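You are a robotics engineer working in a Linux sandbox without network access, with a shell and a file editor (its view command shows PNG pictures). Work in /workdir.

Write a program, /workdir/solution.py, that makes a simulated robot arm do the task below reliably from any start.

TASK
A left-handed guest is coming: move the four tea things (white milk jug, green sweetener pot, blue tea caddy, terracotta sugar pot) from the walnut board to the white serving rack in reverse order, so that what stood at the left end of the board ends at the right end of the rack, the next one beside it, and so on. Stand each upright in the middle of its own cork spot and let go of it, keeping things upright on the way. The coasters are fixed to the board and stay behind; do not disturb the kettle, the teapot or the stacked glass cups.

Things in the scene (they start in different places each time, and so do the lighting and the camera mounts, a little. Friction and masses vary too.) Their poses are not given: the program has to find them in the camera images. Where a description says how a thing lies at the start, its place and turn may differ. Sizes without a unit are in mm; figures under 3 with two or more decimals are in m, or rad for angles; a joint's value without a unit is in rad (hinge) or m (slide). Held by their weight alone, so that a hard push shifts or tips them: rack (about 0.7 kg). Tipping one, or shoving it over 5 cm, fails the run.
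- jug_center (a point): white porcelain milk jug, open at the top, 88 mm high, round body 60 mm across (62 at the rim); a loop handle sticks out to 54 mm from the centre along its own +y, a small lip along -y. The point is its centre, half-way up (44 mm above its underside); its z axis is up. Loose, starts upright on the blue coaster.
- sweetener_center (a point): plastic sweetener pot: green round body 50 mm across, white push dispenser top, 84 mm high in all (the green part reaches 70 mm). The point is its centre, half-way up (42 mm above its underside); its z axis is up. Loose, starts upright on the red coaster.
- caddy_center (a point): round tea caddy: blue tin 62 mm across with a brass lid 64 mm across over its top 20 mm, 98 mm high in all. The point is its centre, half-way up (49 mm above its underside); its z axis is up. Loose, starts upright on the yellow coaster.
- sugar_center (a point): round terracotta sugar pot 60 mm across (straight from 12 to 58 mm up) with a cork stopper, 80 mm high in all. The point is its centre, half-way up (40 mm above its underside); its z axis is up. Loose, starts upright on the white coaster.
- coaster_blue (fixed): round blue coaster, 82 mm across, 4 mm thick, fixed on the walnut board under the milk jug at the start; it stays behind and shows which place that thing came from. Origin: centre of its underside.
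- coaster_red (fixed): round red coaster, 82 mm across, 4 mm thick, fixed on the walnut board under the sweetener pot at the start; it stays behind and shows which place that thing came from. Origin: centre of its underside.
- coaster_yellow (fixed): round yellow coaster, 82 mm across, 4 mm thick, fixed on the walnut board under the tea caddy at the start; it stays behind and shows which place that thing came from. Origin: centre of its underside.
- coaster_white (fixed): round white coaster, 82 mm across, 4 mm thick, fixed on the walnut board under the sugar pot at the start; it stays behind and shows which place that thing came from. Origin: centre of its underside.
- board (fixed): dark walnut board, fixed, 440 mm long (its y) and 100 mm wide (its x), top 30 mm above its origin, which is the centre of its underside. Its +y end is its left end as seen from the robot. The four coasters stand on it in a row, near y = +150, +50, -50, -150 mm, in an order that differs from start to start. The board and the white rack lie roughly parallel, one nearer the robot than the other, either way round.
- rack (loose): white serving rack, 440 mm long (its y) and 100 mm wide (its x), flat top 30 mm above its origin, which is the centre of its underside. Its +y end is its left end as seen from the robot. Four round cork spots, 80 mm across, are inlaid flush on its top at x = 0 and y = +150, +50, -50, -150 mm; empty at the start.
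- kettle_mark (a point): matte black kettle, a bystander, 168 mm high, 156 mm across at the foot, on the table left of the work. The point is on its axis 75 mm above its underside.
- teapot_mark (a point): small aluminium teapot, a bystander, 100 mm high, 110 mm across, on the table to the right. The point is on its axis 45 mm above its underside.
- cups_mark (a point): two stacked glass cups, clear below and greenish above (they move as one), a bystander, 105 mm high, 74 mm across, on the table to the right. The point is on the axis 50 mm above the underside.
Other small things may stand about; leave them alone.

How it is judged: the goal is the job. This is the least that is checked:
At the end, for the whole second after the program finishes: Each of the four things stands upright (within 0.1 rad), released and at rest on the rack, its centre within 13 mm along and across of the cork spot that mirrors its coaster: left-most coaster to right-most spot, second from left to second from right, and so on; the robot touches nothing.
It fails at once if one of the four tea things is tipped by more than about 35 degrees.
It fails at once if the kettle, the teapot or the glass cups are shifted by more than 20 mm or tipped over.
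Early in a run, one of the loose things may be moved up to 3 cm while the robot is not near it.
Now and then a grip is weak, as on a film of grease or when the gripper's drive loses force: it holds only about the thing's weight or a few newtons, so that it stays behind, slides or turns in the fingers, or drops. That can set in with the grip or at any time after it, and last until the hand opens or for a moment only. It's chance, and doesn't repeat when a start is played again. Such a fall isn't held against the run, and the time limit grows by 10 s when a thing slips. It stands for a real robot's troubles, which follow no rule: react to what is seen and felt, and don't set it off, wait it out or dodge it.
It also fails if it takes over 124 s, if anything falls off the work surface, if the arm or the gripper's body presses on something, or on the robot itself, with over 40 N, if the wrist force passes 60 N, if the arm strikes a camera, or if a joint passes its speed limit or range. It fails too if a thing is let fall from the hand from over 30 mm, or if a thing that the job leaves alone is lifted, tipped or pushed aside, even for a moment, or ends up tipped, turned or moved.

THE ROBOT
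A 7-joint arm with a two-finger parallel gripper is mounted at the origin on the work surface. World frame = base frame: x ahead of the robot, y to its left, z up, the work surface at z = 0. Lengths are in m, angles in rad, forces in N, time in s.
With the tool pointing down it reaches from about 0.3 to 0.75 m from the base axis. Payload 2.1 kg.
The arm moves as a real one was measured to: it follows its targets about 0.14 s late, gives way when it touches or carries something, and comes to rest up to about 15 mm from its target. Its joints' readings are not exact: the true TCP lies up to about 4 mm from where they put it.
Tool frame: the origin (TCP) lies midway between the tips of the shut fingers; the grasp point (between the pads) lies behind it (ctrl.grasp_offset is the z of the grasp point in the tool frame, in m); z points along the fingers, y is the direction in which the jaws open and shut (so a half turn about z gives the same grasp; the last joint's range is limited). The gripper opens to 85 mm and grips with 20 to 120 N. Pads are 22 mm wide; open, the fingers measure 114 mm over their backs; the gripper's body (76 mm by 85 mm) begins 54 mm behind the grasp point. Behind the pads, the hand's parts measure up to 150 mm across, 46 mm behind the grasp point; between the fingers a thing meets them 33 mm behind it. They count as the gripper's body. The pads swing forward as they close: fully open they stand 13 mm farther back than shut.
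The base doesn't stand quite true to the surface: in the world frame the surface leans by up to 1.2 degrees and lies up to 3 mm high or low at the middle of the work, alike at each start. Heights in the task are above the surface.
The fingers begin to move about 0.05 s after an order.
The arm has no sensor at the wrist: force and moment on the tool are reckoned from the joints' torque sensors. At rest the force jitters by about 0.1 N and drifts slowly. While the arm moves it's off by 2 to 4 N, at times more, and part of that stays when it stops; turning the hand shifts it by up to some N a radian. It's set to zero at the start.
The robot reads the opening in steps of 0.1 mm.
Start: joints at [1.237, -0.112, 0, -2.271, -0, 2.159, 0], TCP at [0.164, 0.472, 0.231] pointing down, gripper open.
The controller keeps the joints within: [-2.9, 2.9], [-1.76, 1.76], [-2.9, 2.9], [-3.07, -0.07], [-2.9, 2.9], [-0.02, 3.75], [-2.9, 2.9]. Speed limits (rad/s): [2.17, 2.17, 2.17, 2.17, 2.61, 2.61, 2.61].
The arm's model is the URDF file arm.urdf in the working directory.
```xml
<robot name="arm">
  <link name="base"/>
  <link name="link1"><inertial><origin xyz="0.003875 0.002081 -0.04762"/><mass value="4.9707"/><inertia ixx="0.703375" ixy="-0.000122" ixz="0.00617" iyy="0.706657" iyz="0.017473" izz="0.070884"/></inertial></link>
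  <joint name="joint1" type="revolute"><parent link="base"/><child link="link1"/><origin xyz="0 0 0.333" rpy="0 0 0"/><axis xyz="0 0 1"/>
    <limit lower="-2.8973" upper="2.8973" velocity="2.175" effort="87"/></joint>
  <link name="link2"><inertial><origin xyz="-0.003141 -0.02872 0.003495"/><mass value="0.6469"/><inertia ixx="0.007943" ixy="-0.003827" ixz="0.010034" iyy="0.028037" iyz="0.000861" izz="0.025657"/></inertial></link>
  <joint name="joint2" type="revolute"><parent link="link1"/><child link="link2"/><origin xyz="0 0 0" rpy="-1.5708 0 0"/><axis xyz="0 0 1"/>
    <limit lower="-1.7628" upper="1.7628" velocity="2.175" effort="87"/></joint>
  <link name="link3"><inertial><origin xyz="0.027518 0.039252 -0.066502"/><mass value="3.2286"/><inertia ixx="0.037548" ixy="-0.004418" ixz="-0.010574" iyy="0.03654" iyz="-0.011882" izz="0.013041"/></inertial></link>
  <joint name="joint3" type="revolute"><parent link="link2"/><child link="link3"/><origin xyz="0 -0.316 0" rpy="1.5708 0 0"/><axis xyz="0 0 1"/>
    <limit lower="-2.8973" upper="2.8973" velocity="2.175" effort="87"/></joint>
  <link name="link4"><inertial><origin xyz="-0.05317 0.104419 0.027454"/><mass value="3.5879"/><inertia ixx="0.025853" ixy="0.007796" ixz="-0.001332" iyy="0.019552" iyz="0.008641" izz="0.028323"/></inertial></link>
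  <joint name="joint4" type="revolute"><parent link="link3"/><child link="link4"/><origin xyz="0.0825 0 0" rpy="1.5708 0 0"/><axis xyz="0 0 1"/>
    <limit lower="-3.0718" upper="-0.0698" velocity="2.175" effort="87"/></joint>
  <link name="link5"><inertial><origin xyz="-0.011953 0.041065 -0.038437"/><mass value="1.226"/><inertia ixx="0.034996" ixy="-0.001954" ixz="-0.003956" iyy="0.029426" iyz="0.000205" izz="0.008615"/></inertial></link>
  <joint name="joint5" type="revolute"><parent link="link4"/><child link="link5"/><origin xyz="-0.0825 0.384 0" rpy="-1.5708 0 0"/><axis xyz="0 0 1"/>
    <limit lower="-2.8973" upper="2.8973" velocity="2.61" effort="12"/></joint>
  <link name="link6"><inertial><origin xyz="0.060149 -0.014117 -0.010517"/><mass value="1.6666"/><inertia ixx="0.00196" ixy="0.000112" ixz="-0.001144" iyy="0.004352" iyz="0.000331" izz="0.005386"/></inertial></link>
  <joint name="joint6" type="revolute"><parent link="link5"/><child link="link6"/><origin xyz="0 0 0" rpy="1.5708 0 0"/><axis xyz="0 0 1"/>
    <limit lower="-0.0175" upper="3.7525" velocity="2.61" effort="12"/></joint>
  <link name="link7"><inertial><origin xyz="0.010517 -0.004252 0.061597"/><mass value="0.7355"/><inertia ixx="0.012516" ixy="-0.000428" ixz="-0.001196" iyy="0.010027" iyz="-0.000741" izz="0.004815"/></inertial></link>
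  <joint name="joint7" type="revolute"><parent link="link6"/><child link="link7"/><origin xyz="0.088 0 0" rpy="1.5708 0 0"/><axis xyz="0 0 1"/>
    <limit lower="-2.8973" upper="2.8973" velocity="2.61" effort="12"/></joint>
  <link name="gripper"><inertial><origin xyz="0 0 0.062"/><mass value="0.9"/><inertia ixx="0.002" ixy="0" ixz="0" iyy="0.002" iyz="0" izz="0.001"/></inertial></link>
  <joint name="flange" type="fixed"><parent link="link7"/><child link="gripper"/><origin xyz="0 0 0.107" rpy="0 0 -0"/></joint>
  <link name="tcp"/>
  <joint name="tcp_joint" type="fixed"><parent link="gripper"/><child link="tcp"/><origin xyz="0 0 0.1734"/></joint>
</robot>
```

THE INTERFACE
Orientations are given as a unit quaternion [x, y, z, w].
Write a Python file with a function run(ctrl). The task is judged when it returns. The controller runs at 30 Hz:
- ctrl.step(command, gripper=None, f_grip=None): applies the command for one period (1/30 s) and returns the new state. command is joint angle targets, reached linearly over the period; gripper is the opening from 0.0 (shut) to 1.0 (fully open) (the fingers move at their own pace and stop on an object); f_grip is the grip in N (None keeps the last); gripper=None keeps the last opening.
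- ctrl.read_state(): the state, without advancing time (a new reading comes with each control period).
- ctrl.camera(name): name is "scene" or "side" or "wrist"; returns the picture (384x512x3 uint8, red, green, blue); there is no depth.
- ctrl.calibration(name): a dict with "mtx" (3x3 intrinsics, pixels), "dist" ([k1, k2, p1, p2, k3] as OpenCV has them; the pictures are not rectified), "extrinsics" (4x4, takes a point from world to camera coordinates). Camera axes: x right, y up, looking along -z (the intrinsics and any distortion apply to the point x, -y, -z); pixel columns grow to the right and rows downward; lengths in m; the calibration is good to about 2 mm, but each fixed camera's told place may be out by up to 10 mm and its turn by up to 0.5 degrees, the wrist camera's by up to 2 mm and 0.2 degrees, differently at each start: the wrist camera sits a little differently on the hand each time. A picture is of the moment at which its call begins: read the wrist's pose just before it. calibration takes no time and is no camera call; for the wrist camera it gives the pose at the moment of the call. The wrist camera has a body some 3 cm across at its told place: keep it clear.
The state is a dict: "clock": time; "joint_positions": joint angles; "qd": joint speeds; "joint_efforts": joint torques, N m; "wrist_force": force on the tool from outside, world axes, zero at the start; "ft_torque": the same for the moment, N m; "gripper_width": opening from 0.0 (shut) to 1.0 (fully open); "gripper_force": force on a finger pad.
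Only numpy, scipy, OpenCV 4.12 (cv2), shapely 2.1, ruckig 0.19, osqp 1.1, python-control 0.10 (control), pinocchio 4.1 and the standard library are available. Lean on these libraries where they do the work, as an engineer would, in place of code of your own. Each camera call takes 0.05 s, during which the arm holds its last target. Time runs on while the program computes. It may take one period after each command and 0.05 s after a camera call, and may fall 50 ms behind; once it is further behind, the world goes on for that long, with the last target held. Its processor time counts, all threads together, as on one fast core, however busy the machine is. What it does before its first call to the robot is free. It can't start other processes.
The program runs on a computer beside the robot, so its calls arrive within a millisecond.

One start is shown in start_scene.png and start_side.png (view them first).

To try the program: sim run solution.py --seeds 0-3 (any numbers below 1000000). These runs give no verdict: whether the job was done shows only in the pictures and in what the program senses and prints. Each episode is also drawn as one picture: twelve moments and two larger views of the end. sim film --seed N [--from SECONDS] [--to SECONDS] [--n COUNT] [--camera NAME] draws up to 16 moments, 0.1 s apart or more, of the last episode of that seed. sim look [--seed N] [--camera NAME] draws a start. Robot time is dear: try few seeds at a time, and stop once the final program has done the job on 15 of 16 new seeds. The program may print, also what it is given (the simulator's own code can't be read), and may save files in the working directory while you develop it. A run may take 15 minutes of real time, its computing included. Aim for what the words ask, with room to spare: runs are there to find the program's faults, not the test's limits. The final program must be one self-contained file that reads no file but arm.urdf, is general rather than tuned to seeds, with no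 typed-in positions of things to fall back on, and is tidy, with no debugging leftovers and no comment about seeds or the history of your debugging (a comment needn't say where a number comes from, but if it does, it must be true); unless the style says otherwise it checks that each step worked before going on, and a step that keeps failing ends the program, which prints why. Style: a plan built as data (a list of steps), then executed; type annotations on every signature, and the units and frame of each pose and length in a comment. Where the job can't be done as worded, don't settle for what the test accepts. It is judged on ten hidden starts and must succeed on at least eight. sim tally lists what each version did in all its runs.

```bash
cd /workdir; ls -la; sim --help; nproc; python3 -V
```

View /workdir/start_scene.png

View /workdir/start_side.png

```text
total 552
drwxr-xr-x  3 agent agent   4096 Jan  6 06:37 .
drwxr-xr-x 23 root  root    4096 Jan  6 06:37 ..
-rw-r--r--  1 agent agent   3563 Jan  1  1970 arm.urdf
drwxr-xr-x  2 agent agent   4096 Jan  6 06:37 pics
-rw-r--r--  1 agent agent 274012 Jan  1  1970 start_scene.png
-rw-r--r--  1 agent agent 270679 Jan  1  1970 start_side.png
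usage: sim [-h] {run,look,film,tally} ...

positional arguments:
  {run,look,film,tally}

options:
  -h, --help            show this help message and exit
4
Python 3.13.15
```

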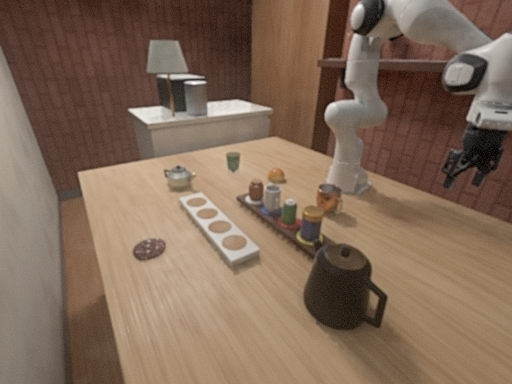

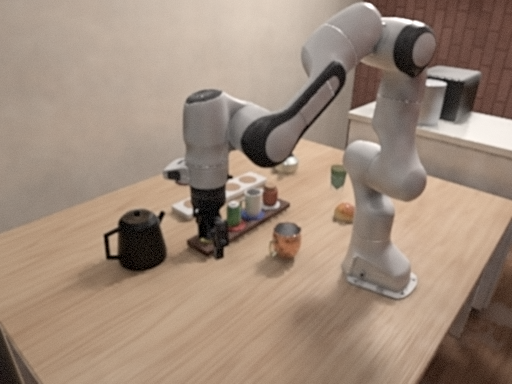

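```bash
cd /workdir; for c in run look film tally; do sim $c --help; done; ls pics; for s in 1 2 3 4; do sim look --seed $s; done; sim look --seed 1 --camera wrist; ls pics
```

```text
usage: sim run [-h] [--seeds SEEDS] [--film] program

positional arguments:
  program

options:
  -h, --help     show this help message and exit
  --seeds SEEDS
  --film
usage: sim look [-h] [--seed SEED] [--camera CAMERA]

options:
  -h, --help       show this help message and exit
  --seed SEED
  --camera CAMERA
usage: sim film [-h] [--seed SEED] [--from START] [--to STOP] [--n N]
                [--camera CAMERA]

options:
  -h, --help       show this help message and exit
  --seed SEED
  --from START
  --to STOP
  --n N
  --camera CAMERA
usage: sim tally [-h] [program]

positional arguments:
  program

options:
  -h, --help  show this help message and exit
picture: /workdir/pics/look_1.png
picture: /workdir/pics/look_2.png
picture: /workdir/pics/look_3.png
picture: /workdir/pics/look_4.png
picture: /workdir/pics/look_5.png
look_1.png
look_2.png
look_3.png
look_4.png
look_5.png
```

View /workdir/pics/look_1.png

View /workdir/pics/look_2.png

View /workdir/pics/look_3.png

View /workdir/pics/look_4.png

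View /workdir/pics/look_5.png

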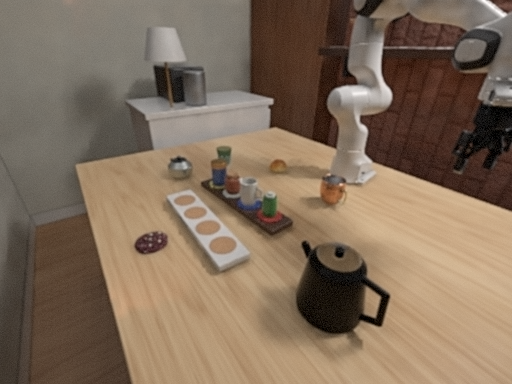

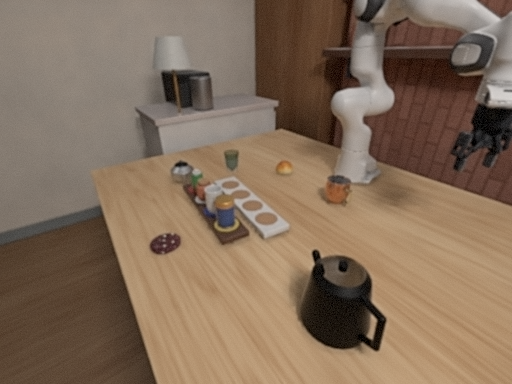

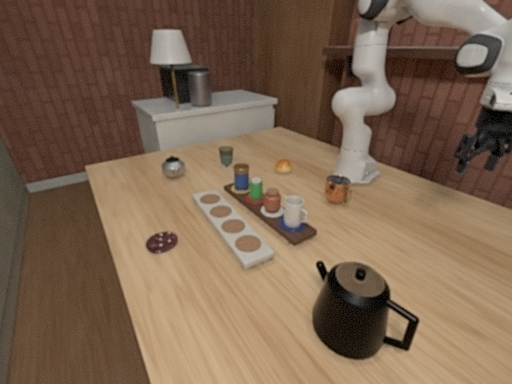

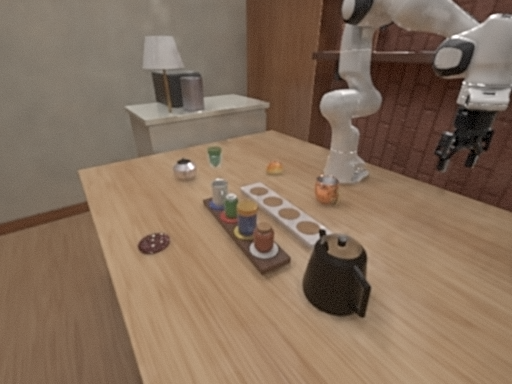

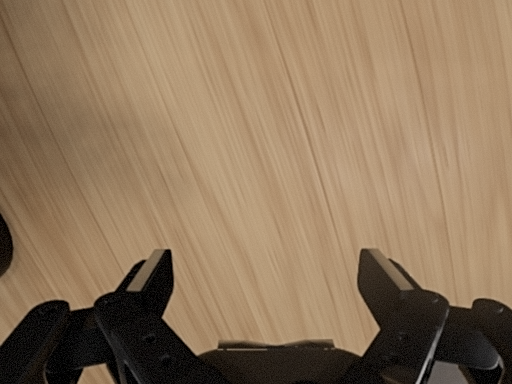

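```bash
cd /workdir; mkdir -p dev data; cat > dev/p0.py <<'E'
import numpy as np, pinocchio as pin
np.set_printoptions(precision=4,suppress=True)
def run(ctrl):
    m=pin.buildModelFromUrdf('arm.urdf'); d=m.createData()
    s=ctrl.read_state(); print(s); print(ctrl.grasp_offset, [a for a in dir(ctrl) if a[0]!='_'])
    pin.framesForwardKinematics(m,d,np.array(s['joint_positions'])); T=d.oMf[m.getFrameId('tcp')].homogeneous; print(T)
    for n in ('scene','side','wrist'):
        c=ctrl.calibration(n); print(n,c); print(np.linalg.inv(c['extrinsics']))
    print(np.linalg.inv(T)@np.linalg.inv(c['extrinsics']))
E
sim run dev/p0.py --seeds 0
```

```text
seed 0: ran (1.3 s)
  peaks (forces smoothed over 0.04 s; joint_speed as a share of its limit): {'wrist_N': 0.03, 'joint_speed': 0.0}
  printed:
    {'clock': 0.0, 'joint_positions': array([ 1.237 , -0.1111, -0.001 , -2.2702, -0.    ,  2.1591,  0.    ]), 'qd': array([-0.0026, -0.0009, -0.0023,  0.0001,  0.0012,  0.0044,  0.0006]), 'joint_efforts': array([  0.499 , -26.1285,   0.514 ,  22.5117,   0.5807,   2.486 ,
            -0.0182]), 'wrist_force': array([0., 0., 0.]), 'ft_torque': array([-0.0016, -0.001 , -0.0024]), 'gripper_force': 0.0, 'gripper_width': 1.0003747072599531}
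    -0.0187 ['MotionError', 'calibration', 'camera', 'grasp_offset', 'read_state', 'step']
    [[ 0.3286  0.9445 -0.0001  0.1643]
     [ 0.9445 -0.3286  0.      0.4724]
     [-0.     -0.0001 -1.      0.2313]
     [ 0.      0.      0.      1.    ]]
    scene {'mtx': array([[265.2658,   0.    , 247.3451],
           [  0.    , 265.2658, 193.6872],
           [  0.    ,   0.    ,   1.    ]]), 'dist': array([0.0132, 0.    , 0.    , 0.    , 0.    ]), 'extrinsics': array([[-0.843 ,  0.5379, -0.0052,  0.4554],
           [-0.2755, -0.4235,  0.863 ,  0.075 ],
           [ 0.462 ,  0.7289,  0.5052, -1.2447],
           [ 0.    ,  0.    ,  0.    ,  1.    ]])}
    [[-0.843  -0.2755  0.462   0.9797]
     [ 0.5379 -0.4235  0.7289  0.694 ]
     [-0.0052  0.863   0.5052  0.5664]
     [ 0.      0.      0.      1.    ]]
    side {'mtx': array([[394.5712,   0.    , 247.7648],
           [  0.    , 394.5712, 190.9662],
           [  0.    ,   0.    ,   1.    ]]), 'dist': array([-0.0634,  0.    ,  0.    ,  0.    ,  0.    ]), 'extrinsics': array([[-0.7307, -0.6826,  0.0145,  0.3654],
           [ 0.2932, -0.2946,  0.9095, -0.2258],
           [-0.6165,  0.6688,  0.4154, -1.1733],
           [ 0.    ,  0.    ,  0.    ,  1.    ]])}
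    [[-0.7307  0.2932 -0.6165 -0.3901]
     [-0.6826 -0.2946  0.6688  0.9676]
     [ 0.0145  0.9095  0.4154  0.6875]
     [ 0.      0.      0.      1.    ]]
    wrist {'mtx': array([[313.6303,   0.    , 251.9315],
           [  0.    , 313.6303, 196.8647],
           [  0.    ,   0.    ,   1.    ]]), 'dist': array([-0.0839,  0.    ,  0.    ,  0.    ,  0.    ]), 'extrinsics': array([[-0.9446,  0.3282, -0.0001,  0.0082],
           [-0.3158, -0.9091, -0.2718,  0.5171],
           [-0.0893, -0.2567,  0.9624, -0.243 ],
           [ 0.    ,  0.    ,  0.    ,  1.    ]])}
    [[-0.9446 -0.3158 -0.0893  0.1493]
     [ 0.3282 -0.9091 -0.2567  0.405 ]
     [-0.0001 -0.2718  0.9624  0.3744]
     [ 0.      0.      0.      1.    ]]
    [[-0.0004 -0.9623 -0.2718 -0.0686]
     [-1.      0.0005 -0.0001  0.008 ]
     [ 0.0002  0.2718 -0.9623 -0.1431]
     [ 0.      0.      0.      1.    ]]
1 run
```

```bash
cd /workdir; cat > dev/p1.py <<'E'
import numpy as np, pinocchio as pin, pickle, time, os, cv2
from scipy.spatial.transform import Rotation as Rot
np.set_printoptions(precision=4,suppress=True)
m=pin.buildModelFromUrdf('arm.urdf'); d=m.createData(); F=m.getFrameId('tcp')
def fk(q):
    pin.framesForwardKinematics(m,d,np.array(q)); return d.oMf[F].homogeneous.copy()
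def Rd(yaw): return Rot.from_euler('z',yaw).as_matrix()@np.diag([1,-1,-1.])
def ik(p,yaw,q):
    q=q.copy(); R=Rd(yaw)
    for _ in range(20):
        T=fk(q); e=np.r_[p-T[:3,3],pin.log3(R@T[:3,:3].T)]
        if np.abs(e).max()<1e-6: break
        J=pin.computeFrameJacobian(m,d,q,F,pin.LOCAL_WORLD_ALIGNED); k=[0,1,3,4,5,6]
        q[k]+=np.linalg.solve(J[:,k],e)
    return q
def run(ctrl):
    s=ctrl.read_state(); q=np.array(s['joint_positions']); T=fk(q); p=T[:3,3]; yaw=np.arctan2(T[1,0],T[0,0])
    log=[];shots=[]
    def shot(n='wrist'):
        s=ctrl.read_state(); c=ctrl.calibration(n); shots.append(dict(name=n,T=fk(s['joint_positions']),cal=c,img=ctrl.camera(n),t=s['clock']))
    shot('scene');shot('side')
    H=np.pi/2
    for P,Y,D in [((p[0],p[1],.36),yaw,.8),((.48,0,.36),0,2.2),((.53,0.05,.36),H,1.8),((.53,-0.1,.36),H,1.),((.47,-.15,.2),H,1.5),((.47,-.05,.2),H,1.),((.47,.05,.2),H,1.),((.47,.15,.2),H,1.),((.6,.15,.2),H,1.),((.6,.05,.2),H,1.),((.6,-.05,.2),H,1.),((.6,-.15,.2),H,1.)]:
        P=np.array(P); n=int(D*30)
        for i in range(1,n+25):
            u=min(i/n,1); u=u**3*(10-15*u+6*u*u)
            q=ik(p+(P-p)*u,yaw+(Y-yaw)*u,q); s=ctrl.step(q); log.append((q,s))
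        p,yaw=P,Y
        T=fk(s['joint_positions']); print(P,(T[:3,3]-P)*1e3,pin.log3(T[:3,:3]@Rd(Y).T),s['joint_positions']-q,s['wrist_force'])
        shot()
    k=len([f for f in os.listdir('data') if f.startswith('p1_')])
    pickle.dump((log,shots),open(f'data/p1_{k}.pkl','wb'))
E
sim run dev/p1.py --seeds 1-2; ls data
cat > dev/mont.py <<'E'
import pickle,sys,numpy as np,cv2
def mont(ims,path,c=3):
    ims=list(ims)
    while len(ims)%c: ims.append(np.zeros_like(ims[0]))
    cv2.imwrite(path,np.vstack([np.hstack(ims[i:i+c]) for i in range(0,len(ims),c)])[...,::-1])
if __name__=='__main__':
    log,sh=pickle.load(open(sys.argv[1],'rb')); mont([s['img'] for s in sh[3:12]],sys.argv[2])
E
python3 dev/mont.py data/p1_0.pkl pics/a.png;python3 dev/mont.py data/p1_1.pkl pics/b.png; python3 -c "import matplotlib"
```

```text
seed 1: ran (25.9 s)
  peaks (forces smoothed over 0.04 s; joint_speed as a share of its limit): {'wrist_N': 2.06, 'joint_speed': 0.57}
  printed:
    [0.1643 0.4724 0.36  ] [ 0.8443  0.9469 -1.4316] [ 0.0057 -0.0016 -0.0009] [-0.0001 -0.0012 -0.001  -0.0063  0.0002  0.011  -0.0002] [0.1247 1.5931 0.8193]
    [0.48 0.   0.36] [-3.487   1.6333 -4.7213] [0.0052 0.0012 0.018 ] [ 0.0217 -0.0089 -0.0189 -0.0205  0.0003  0.0105 -0.0145] [-4.2049  1.5061 -0.8089]
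    [0.53 0.05 0.36] [-2.4948 -2.1812 -4.366 ] [ 0.0006 -0.0067 -0.0162] [-0.0053 -0.0133  0.0016 -0.0277  0.0001  0.021   0.0124] [2.1549 2.0738 0.2254]
    [ 0.53 -0.1   0.36] [-2.4108  1.9007 -4.2741] [-0.0002 -0.0074 -0.0106] [ 0.0137 -0.0141 -0.0111 -0.0287  0.0001  0.0219  0.0132] [0.2216 2.0876 0.5171]
    [ 0.47 -0.15  0.2 ] [ 1.0402  3.873  -0.2975] [ 0.0037  0.0085 -0.0115] [ 0.0188  0.0062 -0.011   0.0086  0.0001 -0.0116  0.0192] [3.0513 1.6822 0.4062]
    [ 0.47 -0.05  0.2 ] [ 5.3212 -0.371  -5.0179] [0.0015 0.0174 0.0159] [-0.0044  0.035   0.005   0.0289  0.0002 -0.0114 -0.0156] [0.6656 2.0612 0.9351]
    [0.47 0.05 0.2 ] [ 4.1949  0.1285 -5.3567] [-0.0021  0.0167  0.0156] [-0.0053  0.0317  0.0048  0.024   0.0002 -0.0091 -0.0163] [ 0.9681  1.9405 -0.8733]
    [0.47 0.15 0.2 ] [-5.0276 -2.4837 -1.579 ] [-0.0008  0.0013  0.0154] [-0.0062 -0.0127  0.0046 -0.0187  0.0001  0.0046 -0.0171] [0.2701 1.0817 0.5863]
    [0.6  0.15 0.2 ] [-1.8538  1.4578 -4.3876] [-0.001  -0.0061 -0.013 ] [ 0.012  -0.0034 -0.0086 -0.0182 -0.0003  0.0205  0.0168] [0.6046 0.2827 0.2765]
    [0.6  0.05 0.2 ] [ 8.554   0.6224 -6.5434] [-0.0032  0.0034 -0.0131] [ 0.0109  0.0346 -0.0107  0.0321 -0.0002 -0.0012  0.0138] [ 0.869   1.0958 -1.1672]
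    [ 0.6  -0.05  0.2 ] [ 6.67   -0.2464 -6.4946] [-0.0025  0.0053 -0.0128] [ 0.0116  0.0301 -0.0107  0.0261 -0.0003 -0.0012  0.0141] [ 0.3297  1.3572 -0.1243]
    [ 0.6  -0.15  0.2 ] [-3.7912  1.6722 -2.163 ] [-0.0042 -0.0049 -0.0127] [ 0.0123 -0.0135 -0.0108 -0.0267 -0.0003  0.0189  0.0147] [ 1.5005  1.6191 -0.7873]
seed 2: ran (25.9 s)
  peaks (forces smoothed over 0.04 s; joint_speed as a share of its limit): {'wrist_N': 2.06, 'joint_speed': 0.57}
  printed:
    [0.1643 0.4724 0.36  ] [ 0.8522  0.9476 -1.4227] [ 0.0058 -0.0016 -0.0009] [-0.0001 -0.0012 -0.001  -0.0062  0.0002  0.011  -0.0002] [ 0.0321 -1.1529  1.374 ]
    [0.48 0.   0.36] [-3.4879  1.6362 -4.7274] [0.0052 0.0012 0.018 ] [ 0.0218 -0.0089 -0.0189 -0.0205  0.0003  0.0105 -0.0145] [-0.2659 -1.5897  1.4179]
    [0.53 0.05 0.36] [-2.4943 -2.1793 -4.3578] [ 0.0006 -0.0067 -0.0161] [-0.0053 -0.0133  0.0016 -0.0277  0.0001  0.021   0.0124] [-0.6073 -0.6114 -0.3624]
    [ 0.53 -0.1   0.36] [-2.411   1.899  -4.2737] [-0.0003 -0.0074 -0.0106] [ 0.0137 -0.0141 -0.0111 -0.0287  0.0001  0.0219  0.0132] [ 1.3773 -1.8204 -0.7786]
    [ 0.47 -0.15  0.2 ] [ 1.0409  3.8675 -0.2951] [ 0.0037  0.0085 -0.0115] [ 0.0188  0.0062 -0.0111  0.0086  0.0001 -0.0116  0.0192] [ 0.9442 -1.3857  0.0036]
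    [ 0.47 -0.05  0.2 ] [ 5.3185 -0.3732 -5.0185] [0.0015 0.0174 0.0159] [-0.0044  0.035   0.005   0.0289  0.0002 -0.0114 -0.0156] [-0.5708 -1.9576  0.3203]
    [0.47 0.05 0.2 ] [ 4.1951  0.1291 -5.3537] [-0.0021  0.0167  0.0156] [-0.0053  0.0317  0.0048  0.024   0.0002 -0.0091 -0.0163] [ 0.785  -0.1541 -0.2888]
    [0.47 0.15 0.2 ] [-5.0318 -2.4961 -1.5845] [-0.0008  0.0013  0.0154] [-0.0062 -0.0127  0.0046 -0.0187  0.0001  0.0046 -0.0171] [ 0.5532 -0.5364 -0.7795]
    [0.6  0.15 0.2 ] [-1.8497  1.453  -4.38  ] [-0.001  -0.0061 -0.0131] [ 0.012  -0.0034 -0.0087 -0.0182 -0.0003  0.0205  0.0168] [-0.6445  0.8873  0.2473]
    [0.6  0.05 0.2 ] [ 8.5565  0.6226 -6.5399] [-0.0032  0.0034 -0.0131] [ 0.0109  0.0346 -0.0107  0.0321 -0.0003 -0.0012  0.0138] [-0.4662 -0.6059 -1.9893]
    [ 0.6  -0.05  0.2 ] [ 6.6655 -0.24   -6.5054] [-0.0025  0.0053 -0.0128] [ 0.0116  0.0301 -0.0107  0.0261 -0.0003 -0.0012  0.0141] [ 1.0699 -1.6935 -0.1497]
    [ 0.6  -0.15  0.2 ] [-3.7945  1.6727 -2.171 ] [-0.0042 -0.0048 -0.0127] [ 0.0123 -0.0135 -0.0108 -0.0267 -0.0003  0.0189  0.0147] [-0.0691 -0.3341  1.4117]
seed 1 drawn, picture: /workdir/pics/film_3_1.png
seed 2 drawn, picture: /workdir/pics/film_3_2.png
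2 run
p1_0.pkl
p1_1.pkl
```

View /workdir/pics/a.png

View /workdir/pics/b.png

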